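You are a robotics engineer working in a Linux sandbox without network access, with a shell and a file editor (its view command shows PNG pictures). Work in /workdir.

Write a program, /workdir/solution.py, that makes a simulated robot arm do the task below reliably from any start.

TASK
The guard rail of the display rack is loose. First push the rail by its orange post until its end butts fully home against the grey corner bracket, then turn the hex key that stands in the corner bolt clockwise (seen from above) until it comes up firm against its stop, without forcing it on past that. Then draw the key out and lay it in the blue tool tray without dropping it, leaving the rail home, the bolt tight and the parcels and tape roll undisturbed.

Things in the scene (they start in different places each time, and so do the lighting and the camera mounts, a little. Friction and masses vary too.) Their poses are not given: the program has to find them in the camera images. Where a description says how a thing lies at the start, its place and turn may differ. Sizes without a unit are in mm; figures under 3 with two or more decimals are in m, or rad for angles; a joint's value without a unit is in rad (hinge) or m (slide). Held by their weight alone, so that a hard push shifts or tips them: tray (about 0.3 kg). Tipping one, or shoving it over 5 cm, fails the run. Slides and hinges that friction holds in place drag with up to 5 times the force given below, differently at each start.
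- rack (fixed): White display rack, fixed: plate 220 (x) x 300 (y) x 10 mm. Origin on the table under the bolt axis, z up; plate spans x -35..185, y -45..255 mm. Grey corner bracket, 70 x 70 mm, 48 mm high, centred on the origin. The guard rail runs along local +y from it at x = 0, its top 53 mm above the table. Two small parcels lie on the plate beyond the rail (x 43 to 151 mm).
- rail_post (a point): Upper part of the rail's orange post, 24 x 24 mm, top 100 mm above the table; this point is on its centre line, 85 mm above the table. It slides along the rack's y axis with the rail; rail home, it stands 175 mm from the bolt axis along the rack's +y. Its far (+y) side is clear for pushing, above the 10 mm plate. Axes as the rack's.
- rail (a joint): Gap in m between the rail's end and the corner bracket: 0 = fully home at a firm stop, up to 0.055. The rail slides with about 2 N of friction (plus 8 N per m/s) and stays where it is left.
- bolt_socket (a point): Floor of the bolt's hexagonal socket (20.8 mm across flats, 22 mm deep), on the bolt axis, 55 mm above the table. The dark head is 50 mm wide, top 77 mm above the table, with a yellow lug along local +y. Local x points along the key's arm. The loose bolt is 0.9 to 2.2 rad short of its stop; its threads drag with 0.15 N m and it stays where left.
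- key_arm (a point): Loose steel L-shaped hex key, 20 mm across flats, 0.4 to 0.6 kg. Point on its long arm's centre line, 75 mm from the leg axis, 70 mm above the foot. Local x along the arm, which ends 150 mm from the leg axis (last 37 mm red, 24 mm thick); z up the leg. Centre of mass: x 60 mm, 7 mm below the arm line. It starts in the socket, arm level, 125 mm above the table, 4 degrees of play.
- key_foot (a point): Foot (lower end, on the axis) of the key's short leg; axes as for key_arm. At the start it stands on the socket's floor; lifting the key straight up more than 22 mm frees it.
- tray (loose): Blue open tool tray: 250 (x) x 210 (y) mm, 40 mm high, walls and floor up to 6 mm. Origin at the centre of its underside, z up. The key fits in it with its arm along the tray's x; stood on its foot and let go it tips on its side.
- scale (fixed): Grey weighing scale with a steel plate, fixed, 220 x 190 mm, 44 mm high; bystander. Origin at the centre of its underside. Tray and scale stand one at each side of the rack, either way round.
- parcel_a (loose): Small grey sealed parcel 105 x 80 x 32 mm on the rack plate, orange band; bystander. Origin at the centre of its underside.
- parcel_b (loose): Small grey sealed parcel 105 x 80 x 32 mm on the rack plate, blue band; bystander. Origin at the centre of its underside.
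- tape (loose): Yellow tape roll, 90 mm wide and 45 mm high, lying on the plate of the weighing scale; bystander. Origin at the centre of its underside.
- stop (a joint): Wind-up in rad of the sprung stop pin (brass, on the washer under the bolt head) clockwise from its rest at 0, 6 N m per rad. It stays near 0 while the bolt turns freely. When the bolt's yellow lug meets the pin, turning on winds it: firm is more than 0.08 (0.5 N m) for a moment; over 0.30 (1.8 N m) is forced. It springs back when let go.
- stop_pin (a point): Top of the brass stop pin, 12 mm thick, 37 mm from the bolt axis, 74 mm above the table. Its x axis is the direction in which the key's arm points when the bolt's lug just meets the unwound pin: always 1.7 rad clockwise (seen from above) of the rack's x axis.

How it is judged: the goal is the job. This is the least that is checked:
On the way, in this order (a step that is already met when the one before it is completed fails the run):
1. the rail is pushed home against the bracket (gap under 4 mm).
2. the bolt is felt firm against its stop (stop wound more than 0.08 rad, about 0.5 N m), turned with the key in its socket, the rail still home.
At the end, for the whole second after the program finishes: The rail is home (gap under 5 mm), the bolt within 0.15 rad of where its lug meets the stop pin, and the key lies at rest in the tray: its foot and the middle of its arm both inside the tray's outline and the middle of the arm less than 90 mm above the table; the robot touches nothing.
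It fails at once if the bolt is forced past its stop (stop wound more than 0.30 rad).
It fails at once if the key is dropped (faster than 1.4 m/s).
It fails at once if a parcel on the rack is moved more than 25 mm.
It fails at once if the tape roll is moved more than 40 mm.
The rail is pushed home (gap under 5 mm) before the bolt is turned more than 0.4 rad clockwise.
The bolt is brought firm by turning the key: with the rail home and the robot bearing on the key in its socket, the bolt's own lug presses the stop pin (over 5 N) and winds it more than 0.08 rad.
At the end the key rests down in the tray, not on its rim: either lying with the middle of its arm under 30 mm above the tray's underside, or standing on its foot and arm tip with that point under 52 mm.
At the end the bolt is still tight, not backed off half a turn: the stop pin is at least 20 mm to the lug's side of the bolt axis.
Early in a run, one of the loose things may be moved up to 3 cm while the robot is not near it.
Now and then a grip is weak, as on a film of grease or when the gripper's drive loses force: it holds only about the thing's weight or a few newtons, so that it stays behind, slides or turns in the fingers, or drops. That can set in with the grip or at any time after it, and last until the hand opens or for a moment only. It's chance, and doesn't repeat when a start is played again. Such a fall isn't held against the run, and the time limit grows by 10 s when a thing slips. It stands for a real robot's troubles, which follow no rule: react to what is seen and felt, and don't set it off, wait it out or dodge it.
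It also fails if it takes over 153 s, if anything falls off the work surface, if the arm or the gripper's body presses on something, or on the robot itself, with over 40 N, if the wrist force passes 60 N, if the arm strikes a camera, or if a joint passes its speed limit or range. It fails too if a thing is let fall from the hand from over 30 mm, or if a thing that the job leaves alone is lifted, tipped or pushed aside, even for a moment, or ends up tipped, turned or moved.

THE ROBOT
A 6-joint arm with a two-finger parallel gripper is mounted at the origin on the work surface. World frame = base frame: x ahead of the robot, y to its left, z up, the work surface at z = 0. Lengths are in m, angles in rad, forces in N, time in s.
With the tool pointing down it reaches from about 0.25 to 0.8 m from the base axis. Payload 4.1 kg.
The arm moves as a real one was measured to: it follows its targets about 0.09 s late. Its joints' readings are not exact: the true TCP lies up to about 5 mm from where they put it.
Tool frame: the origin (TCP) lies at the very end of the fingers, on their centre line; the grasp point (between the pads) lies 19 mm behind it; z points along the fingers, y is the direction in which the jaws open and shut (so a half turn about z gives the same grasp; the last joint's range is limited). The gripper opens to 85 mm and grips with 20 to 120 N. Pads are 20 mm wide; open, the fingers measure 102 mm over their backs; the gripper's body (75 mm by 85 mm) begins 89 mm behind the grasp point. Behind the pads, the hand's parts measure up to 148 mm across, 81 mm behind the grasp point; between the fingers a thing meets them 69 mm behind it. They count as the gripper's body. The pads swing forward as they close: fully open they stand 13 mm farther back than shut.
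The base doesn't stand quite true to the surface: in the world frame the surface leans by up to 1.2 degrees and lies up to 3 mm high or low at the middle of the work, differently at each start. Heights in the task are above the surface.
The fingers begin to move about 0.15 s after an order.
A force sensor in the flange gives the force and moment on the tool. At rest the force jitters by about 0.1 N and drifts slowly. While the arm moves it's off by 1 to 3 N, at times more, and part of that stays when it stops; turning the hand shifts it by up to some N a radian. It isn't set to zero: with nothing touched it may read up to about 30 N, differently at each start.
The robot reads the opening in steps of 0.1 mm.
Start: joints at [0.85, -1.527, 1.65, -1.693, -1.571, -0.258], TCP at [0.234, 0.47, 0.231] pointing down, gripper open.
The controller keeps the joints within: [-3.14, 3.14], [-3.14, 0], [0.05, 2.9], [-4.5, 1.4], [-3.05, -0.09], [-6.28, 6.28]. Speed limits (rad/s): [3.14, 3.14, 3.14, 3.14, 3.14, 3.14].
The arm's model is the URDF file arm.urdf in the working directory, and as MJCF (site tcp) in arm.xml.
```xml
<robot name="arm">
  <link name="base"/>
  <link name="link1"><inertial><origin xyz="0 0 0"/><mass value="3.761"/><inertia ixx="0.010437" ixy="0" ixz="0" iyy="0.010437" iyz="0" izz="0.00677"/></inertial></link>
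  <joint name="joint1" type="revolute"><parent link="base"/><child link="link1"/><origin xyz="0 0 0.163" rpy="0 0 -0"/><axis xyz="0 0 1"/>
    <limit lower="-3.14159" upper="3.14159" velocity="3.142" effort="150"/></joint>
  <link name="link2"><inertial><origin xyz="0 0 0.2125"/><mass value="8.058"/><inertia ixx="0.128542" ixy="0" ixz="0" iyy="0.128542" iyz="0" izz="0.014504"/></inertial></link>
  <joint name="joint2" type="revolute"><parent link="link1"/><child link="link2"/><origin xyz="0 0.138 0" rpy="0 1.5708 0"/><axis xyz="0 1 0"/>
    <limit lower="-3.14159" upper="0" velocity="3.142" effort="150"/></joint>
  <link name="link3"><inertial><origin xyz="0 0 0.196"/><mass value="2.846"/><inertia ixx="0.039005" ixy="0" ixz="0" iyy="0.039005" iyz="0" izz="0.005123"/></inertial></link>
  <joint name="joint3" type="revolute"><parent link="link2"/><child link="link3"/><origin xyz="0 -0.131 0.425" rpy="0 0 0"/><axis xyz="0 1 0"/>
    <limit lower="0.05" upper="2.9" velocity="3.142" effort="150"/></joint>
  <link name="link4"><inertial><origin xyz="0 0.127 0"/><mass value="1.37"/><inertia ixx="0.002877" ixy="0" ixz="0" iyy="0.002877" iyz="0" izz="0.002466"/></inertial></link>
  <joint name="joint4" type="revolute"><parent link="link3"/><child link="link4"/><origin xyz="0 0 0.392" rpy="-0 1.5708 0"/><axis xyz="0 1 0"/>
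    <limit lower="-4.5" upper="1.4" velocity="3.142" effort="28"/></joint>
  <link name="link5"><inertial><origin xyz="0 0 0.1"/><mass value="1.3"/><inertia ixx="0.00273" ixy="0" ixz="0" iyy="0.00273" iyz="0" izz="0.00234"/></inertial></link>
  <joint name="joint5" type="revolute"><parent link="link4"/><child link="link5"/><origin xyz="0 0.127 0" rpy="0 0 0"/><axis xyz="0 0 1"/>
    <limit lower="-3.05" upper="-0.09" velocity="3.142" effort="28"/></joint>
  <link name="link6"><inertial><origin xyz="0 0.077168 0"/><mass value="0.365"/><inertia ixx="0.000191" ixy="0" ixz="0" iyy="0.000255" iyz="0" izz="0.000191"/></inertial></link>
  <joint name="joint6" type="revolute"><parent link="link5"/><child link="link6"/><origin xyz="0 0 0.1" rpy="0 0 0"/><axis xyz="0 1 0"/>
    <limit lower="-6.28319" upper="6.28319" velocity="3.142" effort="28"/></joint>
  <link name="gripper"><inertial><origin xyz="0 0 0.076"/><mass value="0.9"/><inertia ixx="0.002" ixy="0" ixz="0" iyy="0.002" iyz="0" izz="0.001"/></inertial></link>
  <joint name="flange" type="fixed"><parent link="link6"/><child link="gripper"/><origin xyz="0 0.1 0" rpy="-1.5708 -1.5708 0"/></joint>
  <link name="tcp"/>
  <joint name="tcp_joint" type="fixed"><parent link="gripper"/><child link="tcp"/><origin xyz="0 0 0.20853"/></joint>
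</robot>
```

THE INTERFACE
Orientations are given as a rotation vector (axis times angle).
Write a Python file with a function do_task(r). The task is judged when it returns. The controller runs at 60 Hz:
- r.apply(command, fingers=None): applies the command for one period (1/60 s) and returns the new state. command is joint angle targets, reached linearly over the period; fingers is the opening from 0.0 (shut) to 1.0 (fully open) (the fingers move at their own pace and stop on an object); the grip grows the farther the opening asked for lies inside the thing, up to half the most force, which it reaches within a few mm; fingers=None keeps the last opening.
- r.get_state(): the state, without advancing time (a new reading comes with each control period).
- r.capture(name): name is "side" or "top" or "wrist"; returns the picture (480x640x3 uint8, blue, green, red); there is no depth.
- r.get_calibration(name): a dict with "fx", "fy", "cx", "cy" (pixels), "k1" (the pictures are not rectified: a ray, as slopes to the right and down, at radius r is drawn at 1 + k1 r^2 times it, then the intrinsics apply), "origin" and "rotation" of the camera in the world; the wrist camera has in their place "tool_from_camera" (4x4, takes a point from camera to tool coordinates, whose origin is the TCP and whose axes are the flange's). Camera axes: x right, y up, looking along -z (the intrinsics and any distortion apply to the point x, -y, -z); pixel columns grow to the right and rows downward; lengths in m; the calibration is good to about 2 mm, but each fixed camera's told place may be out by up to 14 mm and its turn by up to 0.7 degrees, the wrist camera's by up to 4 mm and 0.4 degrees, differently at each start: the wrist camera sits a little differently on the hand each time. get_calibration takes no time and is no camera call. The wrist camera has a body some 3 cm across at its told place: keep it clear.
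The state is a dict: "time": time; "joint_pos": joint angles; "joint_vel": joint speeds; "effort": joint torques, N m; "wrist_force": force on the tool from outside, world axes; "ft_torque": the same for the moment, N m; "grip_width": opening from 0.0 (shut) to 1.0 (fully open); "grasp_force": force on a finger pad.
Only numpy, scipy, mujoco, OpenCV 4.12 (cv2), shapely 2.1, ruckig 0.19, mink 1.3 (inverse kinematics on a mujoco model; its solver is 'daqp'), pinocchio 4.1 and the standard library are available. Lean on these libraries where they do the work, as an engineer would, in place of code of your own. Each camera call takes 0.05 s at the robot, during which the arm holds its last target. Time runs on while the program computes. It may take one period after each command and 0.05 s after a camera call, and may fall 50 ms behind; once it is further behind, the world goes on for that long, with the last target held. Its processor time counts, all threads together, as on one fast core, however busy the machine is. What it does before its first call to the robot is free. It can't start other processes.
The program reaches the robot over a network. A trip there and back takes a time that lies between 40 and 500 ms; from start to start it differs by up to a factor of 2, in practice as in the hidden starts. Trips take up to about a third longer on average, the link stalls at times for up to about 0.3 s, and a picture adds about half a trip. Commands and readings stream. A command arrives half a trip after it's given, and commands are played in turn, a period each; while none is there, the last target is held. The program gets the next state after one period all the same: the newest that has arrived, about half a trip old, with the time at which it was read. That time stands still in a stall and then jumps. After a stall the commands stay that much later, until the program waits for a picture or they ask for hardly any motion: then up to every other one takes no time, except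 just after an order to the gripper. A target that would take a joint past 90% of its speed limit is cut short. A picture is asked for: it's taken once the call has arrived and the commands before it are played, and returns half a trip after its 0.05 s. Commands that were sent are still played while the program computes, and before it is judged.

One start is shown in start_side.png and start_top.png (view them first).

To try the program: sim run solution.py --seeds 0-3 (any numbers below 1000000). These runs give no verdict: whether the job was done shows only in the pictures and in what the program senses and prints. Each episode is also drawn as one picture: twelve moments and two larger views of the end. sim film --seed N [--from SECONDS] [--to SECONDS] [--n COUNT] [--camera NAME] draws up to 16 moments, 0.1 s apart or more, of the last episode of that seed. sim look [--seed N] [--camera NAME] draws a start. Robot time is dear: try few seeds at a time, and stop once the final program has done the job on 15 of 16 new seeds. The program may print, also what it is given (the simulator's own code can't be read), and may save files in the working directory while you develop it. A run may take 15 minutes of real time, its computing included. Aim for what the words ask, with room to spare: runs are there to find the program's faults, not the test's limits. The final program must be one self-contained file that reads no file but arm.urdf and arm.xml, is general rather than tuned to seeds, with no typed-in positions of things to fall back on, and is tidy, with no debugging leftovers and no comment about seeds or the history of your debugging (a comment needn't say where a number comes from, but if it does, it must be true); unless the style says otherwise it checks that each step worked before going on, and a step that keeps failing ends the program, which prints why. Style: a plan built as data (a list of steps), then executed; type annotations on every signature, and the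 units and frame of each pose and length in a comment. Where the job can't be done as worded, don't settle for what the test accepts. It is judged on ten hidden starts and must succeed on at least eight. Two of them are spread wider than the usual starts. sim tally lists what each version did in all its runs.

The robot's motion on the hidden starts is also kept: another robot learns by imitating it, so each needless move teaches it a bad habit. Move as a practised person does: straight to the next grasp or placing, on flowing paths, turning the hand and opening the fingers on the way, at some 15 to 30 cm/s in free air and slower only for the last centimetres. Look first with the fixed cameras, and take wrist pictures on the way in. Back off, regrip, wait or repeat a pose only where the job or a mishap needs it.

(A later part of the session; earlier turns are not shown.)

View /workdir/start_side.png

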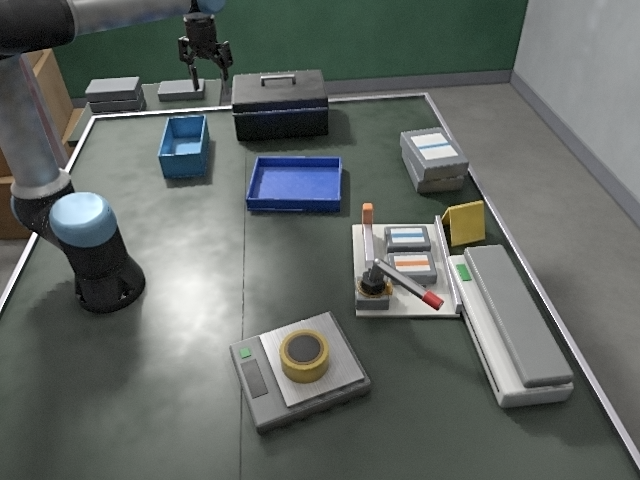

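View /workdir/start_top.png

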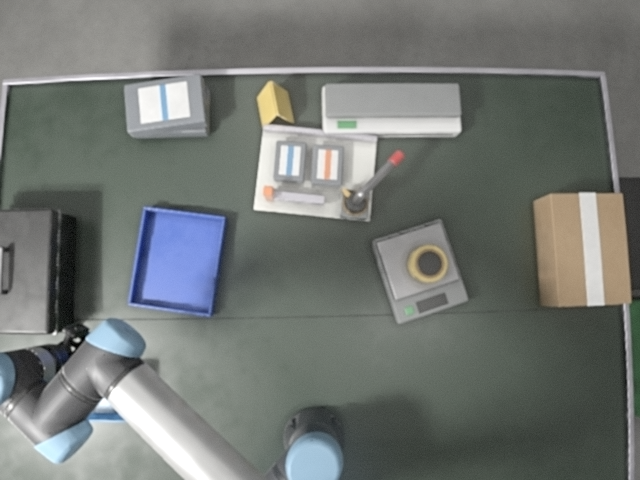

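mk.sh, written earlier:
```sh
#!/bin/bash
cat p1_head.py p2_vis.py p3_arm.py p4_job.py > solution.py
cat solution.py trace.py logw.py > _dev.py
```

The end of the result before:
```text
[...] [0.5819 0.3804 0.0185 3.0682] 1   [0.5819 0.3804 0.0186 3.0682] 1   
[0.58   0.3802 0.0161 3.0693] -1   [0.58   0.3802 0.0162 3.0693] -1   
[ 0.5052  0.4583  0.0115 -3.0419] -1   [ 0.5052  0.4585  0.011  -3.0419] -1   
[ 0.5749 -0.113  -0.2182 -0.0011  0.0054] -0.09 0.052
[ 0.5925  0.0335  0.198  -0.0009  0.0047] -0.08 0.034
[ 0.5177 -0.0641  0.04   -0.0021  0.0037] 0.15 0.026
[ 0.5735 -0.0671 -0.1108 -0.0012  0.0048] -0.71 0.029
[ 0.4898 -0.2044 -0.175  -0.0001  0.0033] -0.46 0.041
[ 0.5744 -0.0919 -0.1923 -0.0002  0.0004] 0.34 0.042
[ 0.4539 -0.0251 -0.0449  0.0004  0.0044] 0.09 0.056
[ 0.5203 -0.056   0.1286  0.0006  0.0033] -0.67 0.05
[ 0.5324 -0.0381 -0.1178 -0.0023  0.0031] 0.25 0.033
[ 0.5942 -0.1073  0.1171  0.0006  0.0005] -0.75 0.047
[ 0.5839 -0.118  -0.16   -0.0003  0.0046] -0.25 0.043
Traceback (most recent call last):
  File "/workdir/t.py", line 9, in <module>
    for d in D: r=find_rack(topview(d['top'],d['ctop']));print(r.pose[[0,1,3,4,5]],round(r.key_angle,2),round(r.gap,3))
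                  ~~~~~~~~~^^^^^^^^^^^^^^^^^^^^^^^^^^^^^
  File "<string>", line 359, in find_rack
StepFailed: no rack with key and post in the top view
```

```bash
cd /workdir; python - <<'E'
from ed import *
between('p2_vis.py','def sleeve_patches','def bar_contrast','')
sub('p2_vis.py','            "rosy": red - green,\n','','2.5 * np.abs(green - blue)','2.5 * np.maximum(green - blue, 0)','"rosy"','"red"',
'sleeve_patches(view, 20)','view.blobs("red", 30, 20)','sleeve_patches(view, 15)','view.blobs("red", 36, 15)',
'height, 3 * lean + 0.004, lean','height, yaw, lean','place: float, height: float, lean: float,\n             sag','place: float, height: float, yaw: float,\n             lean: float, sag',
'place, height and rise (m), lean and sag (rad)','place, height and rise (m), yaw, lean and sag (rad)','height=0.002, lean=0.012','height=0.002, yaw=0.08, lean=0.002')
sub('p4_job.py','"rosy"','"red"','sleeve_patches(view, 200)','view.blobs("red", 36, 200)','height=0.005, lean=0.012','height=0.005, yaw=0.04, lean=0.012',
'''    rack, matched = fit_rack(view, replace(rack, key_sag=guess.key_sag), 3, place=0.005, height=0.005, lean=0.008)
''','''    level = replace(rack, pose=rack.pose * [1, 1, 1, 1, 0.5, 0.5], key_sag=Rack.key_sag)
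    rack, matched = fit_rack(view, level, 4, place=0.005, height=0.005, yaw=0.02, lean=0.006)
''','height=0.002, lean=0.002','height=0.002, yaw=0.006, lean=0.002',
'''        return self.arm.width < GRIP_OPENING + 0.003
''','''        return self.arm.width < GRIP_OPENING + 0.003

    def grip_weak(self) -> bool:
        return self.arm.state["grasp_force"] < GOOD_GRIP
''',
'FORCE_LIMIT = 38.0  # N\n','FORCE_LIMIT = 38.0  # N\nGOOD_GRIP = 35.0  # N on a pad; the full grip is 60 N\n',
'FIRM_TORQUE = 0.75','FIRM_TORQUE = 0.78',
'''    arm.hold(2.0, lambda: arm.width < KEY_FLATS + 0.005 and arm.states[-2]["grip_width"] * FULL_OPENING
             - arm.width < 0.0002 and arm.state["grasp_force"] > 1)
    if job.key_lost() or arm.width > KEY_FLATS + 0.005:
        raise StepFailed(f"the fingers closed to {arm.width * 1000:.0f} mm, which is not the key")
''','''    if not arm.hold(1.8, lambda: not job.grip_weak() and arm.width < KEY_FLATS + 0.004) or job.key_lost():
        raise StepFailed(f"the fingers closed to {arm.width * 1000:.0f} mm with {arm.state['grasp_force']:.0f} N")
''',
'''    if job.key_place == "socket":
        legs = unwinding''','''    if job.key_place == "socket" and job.grip_weak():
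        arm.follow(unwinding(job))
        raise StepFailed("the grip has gone weak")
    if job.key_place == "socket":
        legs = unwinding''')
sub('p3_arm.py','''            self.command(pose)
            if until():
                return True
        return False

    def fixed''','''            step = pose - self.pose
            self.command(pose)
            if until():
                self.brake(step)
                return True
        return False

    def brake(self, step: Array) -> None:
        """Come to rest from a motion of step (a change of pose) per period."""
        ticks = int(max(np.linalg.norm(step[:3]) / BRAKING, np.linalg.norm(step[3:]) / TURN_BRAKING) * RATE ** 2)
        for share in np.linspace(1, 0, ticks + 2)[1:-1]:
            self.command(self.pose + share * step)

    def fixed''','''at which the hand turns
''','''at which the hand turns
BRAKING, TURN_BRAKING = 1.5, 8.0  # m/s^2 and rad/s^2, when a path is cut short
''')
E
python t.py | tail -27; ./mk.sh; sim run _dev.py --seeds 8-13
```

```text
[ 0.4795 -0.4275  0.021   3.0214] 1   [ 0.4795 -0.4276  0.0206  3.0214] 1   
[ 0.4675 -0.2745  0.0203 -3.0369] 1   [ 0.4675 -0.2746  0.0199 -3.0369] 1   
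[ 0.5687  0.4438  0.02   -3.0371] -1   [ 0.5687  0.4439  0.0195 -3.0371] -1   
[0.5966 0.435  0.0125 3.1013] -1   [0.5966 0.4351 0.012  3.1013] -1   
[0.5813 0.3832 0.0157 3.0647] -1   [0.5813 0.3833 0.0152 3.0647] -1   
[0.5813 0.3804 0.0207 3.0559] -1   [0.5813 0.3804 0.0203 3.0559] -1   
[0.582  0.3798 0.0213 3.063 ] 1   [0.582  0.3798 0.0213 3.063 ] 1   
[0.5803 0.3803 0.0194 3.0694] -1   [0.5803 0.3803 0.0194 3.0694] -1   
[ 0.5052  0.458   0.0144 -3.0383] -1   [ 0.5052  0.4582  0.0139 -3.0383] -1   
[ 0.574  -0.1154 -0.2228 -0.      0.    ] -0.09 0.053
[ 0.5923  0.0334  0.196  -0.      0.0001] -0.08 0.034
[ 0.5175 -0.064   0.0393 -0.0001  0.0001] 0.14 0.026
[ 0.5734 -0.0672 -0.1116 -0.      0.0002] -0.72 0.025
[ 0.4897 -0.2046 -0.1763  0.      0.0001] -0.46 0.041
[ 0.5743 -0.0919 -0.1932  0.     -0.    ] 0.35 0.042
[ 0.4537 -0.0252 -0.0471  0.      0.0001] 0.08 0.056
[ 0.5202 -0.0559  0.1277  0.      0.0001] -0.67 0.05
[ 0.5322 -0.0386 -0.1187 -0.0001  0.0001] 0.25 0.033
[ 0.5944 -0.1073  0.1171  0.      0.    ] -0.75 0.047
[ 0.584  -0.1181 -0.1596  0.      0.0001] -0.25 0.042
[ 0.4839 -0.1011 -0.2032 -0.      0.0001] 0.43 0.028
[ 0.5004 -0.1225 -0.1532 -0.0001  0.0001] 0.37 0.034
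[ 0.5952 -0.0519 -0.1044 -0.      0.0002] 0.37 0.026
[ 0.5772 -0.0931  0.1709 -0.      0.    ] -0.2 0.044
[ 0.5696 -0.0604 -0.2049 -0.      0.0001] -0.19 0.045
[ 0.4486 -0.0625 -0.0675  0.      0.    ] -0.73 0.044
[ 0.5635 -0.1123 -0.0611 -0.      0.0001] 0.16 0.029
seed 8: ran (27.77 s, 0.42 s of it while the program computed)
  peaks (forces smoothed over 0.04 s; joint_speed as a share of its limit): {'wrist_N': 23.5, 'joint_speed': 0.57}
  printed:
    0.0 survey tray [ 0.4253  0.3555 -0.     -0.1554 -0.     -0.    ] held None doubt 0.0
    3.4 look_at_rack [ 0.5182 -0.0471 -0.      0.1258  0.0075 -0.0041] gap 0.0509 ang -0.671 sag 0.160 rise 0.0000 socket cam [0.0011 0.0016 0.0022]
    7.4 push_rail at -2.7mm
    10.0 find_key [ 0.5199 -0.0474 -0.0017  0.125   0.0076 -0.004 ] gap 0.0000 ang -0.661 sag 0.166 rise -0.0000 socket cam [0.0011 0.0016 0.0022]
    16.0 tighten drag 0.27 reached -2.229 slack -1.783 F 14.9
    20.6 look_at_tray tray [ 0.4365  0.3659 -0.0012 -0.148   0.0079  0.0006] held [-0.056   0.0001  0.0239 -0.0051  0.1863 -0.008 ] doubt 0.0
    23.2 set_key_down touch 1.2mm
    26.1 release_key [0.0699 0.0156 0.0166 3.1373]
    Done after 26.1 s: rail home, bolt tight, key in the tray.
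    tag 7653
seed 9: ran (44.46 s, 0.56 s of it while the program computed)
  peaks (forces smoothed over 0.04 s; joint_speed as a share of its limit): {'wrist_N': 29.67, 'joint_speed': 0.3}
  printed:
    0.0 survey tray [ 0.4028 -0.3254  0.0008  0.1128  0.     -0.    ] held None doubt 0.0
    4.0 look_at_rack [ 0.5839 -0.109  -0.0002  0.1269  0.006  -0.0034] gap 0.0468 ang -0.753 sag 0.160 rise 0.0000 socket cam [ 0.0002 -0.0013  0.0005]
    8.3 push_rail at -3.3mm
    11.1 find_key [ 0.5841 -0.1107 -0.0016  0.1238  0.006  -0.0035] gap 0.0000 ang -0.762 sag 0.156 rise -0.0000 socket cam [ 0.0002 -0.0013  0.0005]
    20.1 tighten drag 0.11 reached -1.816 slack -1.816 F 5.4
    20.1 s: could not tighten the bolt: no firm stop: 0.33 N m at -2.36 rad, 5 N
    22.8 find_key [ 0.5832 -0.1107 -0.0016  0.1253  0.0059 -0.0035] gap 0.0000 ang -1.821 sag 0.093 rise 0.0050 socket cam [ 0.0002 -0.0013  0.0005]
    29.7 tighten drag 0.11 reached -2.272 slack -2.271 F 9.0
    29.7 s: could not tighten the bolt: no firm stop: -0.20 N m at -2.36 rad, 9 N
    32.4 find_key [ 0.5825 -0.1104 -0.0019  0.1254  0.0059 -0.0035] gap 0.0000 ang -2.629 sag 0.126 rise 0.0004 socket cam [ 0.0002 -0.0013  0.0005]
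    36.2 tighten drag 0.11 reached -2.539 slack -2.539 F 1.9
    36.2 s: could not tighten the bolt: no firm stop: 0.03 N m at -2.63 rad, 2 N
    38.9 find_key [ 0.5827 -0.1101 -0.0022  0.1254  0.006  -0.0034] gap 0.0000 ang -2.601 sag 0.140 rise -0.0042 socket cam [ 0.0002 -0.0013  0.0005]
    42.7 tighten drag 0.11 reached -2.511 slack -2.511 F 2.8
    42.7 s: could not tighten the bolt: no firm stop: 0.04 N m at -2.60 rad, 3 N
    Stopping: could not tighten the bolt in 4 tries.
    tag 9774
seed 10: ran (29.14 s, 0.61 s of it while the program computed)
  peaks (forces smoothed over 0.04 s; joint_speed as a share of its limit): {'wrist_N': 23.75, 'joint_speed': 0.72}
  printed:
    0.0 survey tray [ 0.3561 -0.3713  0.0008  0.0054  0.     -0.    ] held None doubt 0.0
    4.2 look_at_rack [ 0.5875 -0.116  -0.0028 -0.1474  0.0107 -0.0015] gap 0.0389 ang -0.241 sag 0.163 rise -0.0001 socket cam [ 0.0023  0.0029 -0.0013]
    8.7 push_rail at -4.1mm
    11.4 find_key [ 0.5886 -0.1167 -0.0006 -0.1488  0.0105 -0.0004] gap -0.0000 ang -0.256 sag 0.165 rise -0.0002 socket cam [ 0.0023  0.0029 -0.0013]
    17.5 tighten drag 0.10 reached -2.143 slack -1.762 F 13.1
    21.2 look_at_tray tray [ 0.3677 -0.394   0.0008  0.0116  0.0043 -0.0015] held [-0.0587 -0.0004  0.0261  0.0041  0.1963 -0.0031] doubt 0.0
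    24.1 set_key_down touch 1.0mm
    27.4 release_key [ 0.0706 -0.0021  0.0212 -3.1057]
    Done after 27.4 s: rail home, bolt tight, key in the tray.
    tag 2011
seed 11: ran (54.03 s, 0.76 s of it while the program computed)
  peaks (forces smoothed over 0.04 s; joint_speed as a share of its limit): {'wrist_N': 27.35, 'joint_speed': 0.41}
  printed:
    0.0 survey tray [ 0.5031  0.3825  0.0002 -0.0435  0.     -0.    ] held None doubt 0.0
    4.0 look_at_rack [ 0.4989 -0.0992 -0.0042 -0.2066  0.0037 -0.0034] gap 0.0297 ang 0.427 sag 0.169 rise -0.0001 socket cam [ 0.0028 -0.001  -0.0003]
    7.6 push_rail at -1.7mm
    10.2 find_key [ 0.5001 -0.0997 -0.0044 -0.2097  0.003  -0.0033] gap -0.0002 ang 0.442 sag 0.165 rise -0.0002 socket cam [ 0.0028 -0.001  -0.0003]
    20.7 tighten drag 0.06 reached -1.789 slack -1.789 F 7.3
    20.7 s: could not tighten the bolt: no firm stop: 0.29 N m at -2.38 rad, 7 N
    23.4 find_key [ 0.5005 -0.0974 -0.0036 -0.2047  0.0029 -0.0032] gap -0.0002 ang -1.805 sag 0.085 rise 0.0056 socket cam [ 0.0028 -0.001  -0.0003]
    31.2 tighten drag 0.06 reached -1.726 slack -1.726 F 3.2
    31.2 s: could not tighten the bolt: no firm stop: 0.08 N m at -2.36 rad, 3 N
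    33.8 find_key [ 0.5004 -0.0975 -0.0047 -0.2022  0.0029 -0.0031] gap -0.0002 ang -1.818 sag 0.180 rise -0.0005 socket cam [ 0.0028 -0.001  -0.0003]
    42.1 tighten drag 0.06 reached -1.797 slack -1.797 F 5.8
    42.1 s: could not tighten the bolt: no firm stop: 0.19 N m at -2.38 rad, 6 N
    45.0 find_key [ 0.5005 -0.0973 -0.0051 -0.1997  0.0029 -0.003 ] gap -0.0002 ang -1.906 sag 0.177 rise -0.0015 socket cam [ 0.0028 -0.001  -0.0003]
    52.2 tighten drag 0.06 reached -2.276 slack -2.276 F 11.0
    52.2 s: could not tighten the bolt: no firm stop: 0.17 N m at -2.37 rad, 11 N
    Stopping: could not tighten the bolt in 4 tries.
    tag 9367
seed 12: ran (31.87 s, 0.59 s of it while the program computed)
  peaks (forces smoothed over 0.04 s; joint_speed as a share of its limit): {'wrist_N': 27.92, 'joint_speed': 0.55}
  printed:
    0.0 survey tray [ 0.5688  0.3308  0.0002 -0.1329 -0.     -0.    ] held None doubt 0.0
    4.1 look_at_rack [ 0.5016 -0.1284 -0.0002 -0.1421 -0.0024 -0.0008] gap 0.0351 ang 0.345 sag 0.157 rise 0.0000 socket cam [-0.0009  0.0008  0.0017]
    8.3 push_rail at -3.6mm
    10.9 find_key [ 0.5026 -0.1291  0.0021 -0.146  -0.0028 -0.    ] gap -0.0003 ang 0.371 sag 0.155 rise -0.0000 socket cam [-0.0009  0.0008  0.0017]
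    18.5 tighten drag 0.68 reached -2.273 slack -1.787 F 14.9
    23.6 look_at_tray tray [ 0.5501  0.3333 -0.0001 -0.1304 -0.01   -0.0066] held [-0.0593 -0.0002  0.0249 -0.0016  0.1619 -0.001 ] doubt 0.0
    26.7 set_key_down touch 0.1mm
    30.1 release_key [0.0706 0.0015 0.0123 3.0833]
    Done after 30.1 s: rail home, bolt tight, key in the tray.
    tag 5391
seed 13: ran (46.18 s, 0.78 s of it while the program computed)
  peaks (forces smoothed over 0.04 s; joint_speed as a share of its limit): {'wrist_N': 24.82, 'joint_speed': 0.56}
  printed:
    0.0 survey tray [ 0.4616  0.4467 -0.0001  0.068  -0.     -0.0001] held None doubt 0.0
    4.3 look_at_rack [ 0.5818 -0.0592 -0.0034 -0.1009  0.0081 -0.0032] gap 0.0265 ang 0.364 sag 0.163 rise -0.0000 socket cam [-0.0003 -0.0022  0.0034]
    8.1 push_rail at -2.9mm
    10.8 find_key [ 0.5828 -0.0587 -0.0027 -0.102   0.0086 -0.003 ] gap -0.0016 ang 0.377 sag 0.171 rise -0.0001 socket cam [-0.0003 -0.0022  0.0034]
    17.7 tighten drag 0.69 reached -2.137 slack -1.755 F 11.0
    22.7 look_at_tray tray [0.4403 0.4073 0.0023 0.073  0.0064 0.0035] held [-0.0611 -0.      0.0259  0.0024  0.1769  0.0004] doubt 0.0
    24.2 set_key_down touch 88.8mm
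    40.7 release_key [0.0758 0.0179 0.1501 3.1403]
    40.7 s: could not let the key go: the key does not show down in the tray
    44.4 find_key [ 0.5828 -0.0587 -0.0027 -0.102   0.0086 -0.003 ] gap -0.0016 ang -1.755 sag 0.160 rise -0.0001 tray cam [-0.0003 -0.0022  0.0034]
    Done after 44.4 s: rail home, bolt tight, key in the tray.
    tag 6206
seed 8 drawn, picture: /workdir/pics/film_34_8.png
seed 9 drawn, picture: /workdir/pics/film_34_9.png
seed 10 drawn, picture: /workdir/pics/film_34_10.png
seed 11 drawn, picture: /workdir/pics/film_34_11.png
seed 12 drawn, picture: /workdir/pics/film_34_12.png
seed 13 drawn, picture: /workdir/pics/film_34_13.png
6 run
```

```bash
cd /workdir; cat > tq.py <<'E'
exec(open('plot.py').read().replace("__main__","x"))
def tq(tag,t0,t1,fn):
    A=load(tag);V=views(tag);r,_=fit_rack(V[1],find_rack(V[0]),48,place=.015,height=.005,yaw=.04,lean=.012)
    t=A['time'];i=np.argmax((A['grasp_force']>30)&(A['grip_width']>.15)&(t>9));F=A['wrist_force']-A['wrist_force'][i-30:i-15].mean(0);M=A['ft_torque']-A['ft_torque'][i-30:i-15].mean(0)
    S=np.array([moved(frame(*p),[0,0,.3085]) for p in A['P']])-r.pose[:3];tau=M[:,2]+np.cross(S,F)[:,2];m=(t>t0)&(t<t1)
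    R=np.array([frame(yaw=p[3])[:3,:3] for p in A['P']]);h=lambda X:np.einsum('nij,ni->nj',R,X)
    plot(t[m],[(tag+' F',h(F)[m]),('M',h(M)[m]),('tau',tau[m]),('ang',(A['P'][:,3]-r.pose[3]).clip(-3,-1.4)[m]),('grip',np.c_[A['grip_width']*85,A['grasp_force']][m])],fn,W=850,H=200)
    return cv2.imread(fn)
o=[tq(a.split(':')[0],*map(float,a.split(':')[1:]),'pics/z.png') for a in sys.argv[1:]]
cv2.imwrite('pics/z.png',np.vstack([np.hstack(o[i:i+2]) for i in range(0,len(o),2)]))
E
python plot.py 6206 20 30; cp pics/z.png pics/z2.png; python tq.py 9774:12:31 9367:11:32 5391:12:21 7653:11:18; sim film --seed 9 --from 15 --to 30 --n 16 --camera wrist
```

View /workdir/pics/z.png

View /workdir/pics/z2.png

```text
picture: /workdir/pics/part_1_9.png
```

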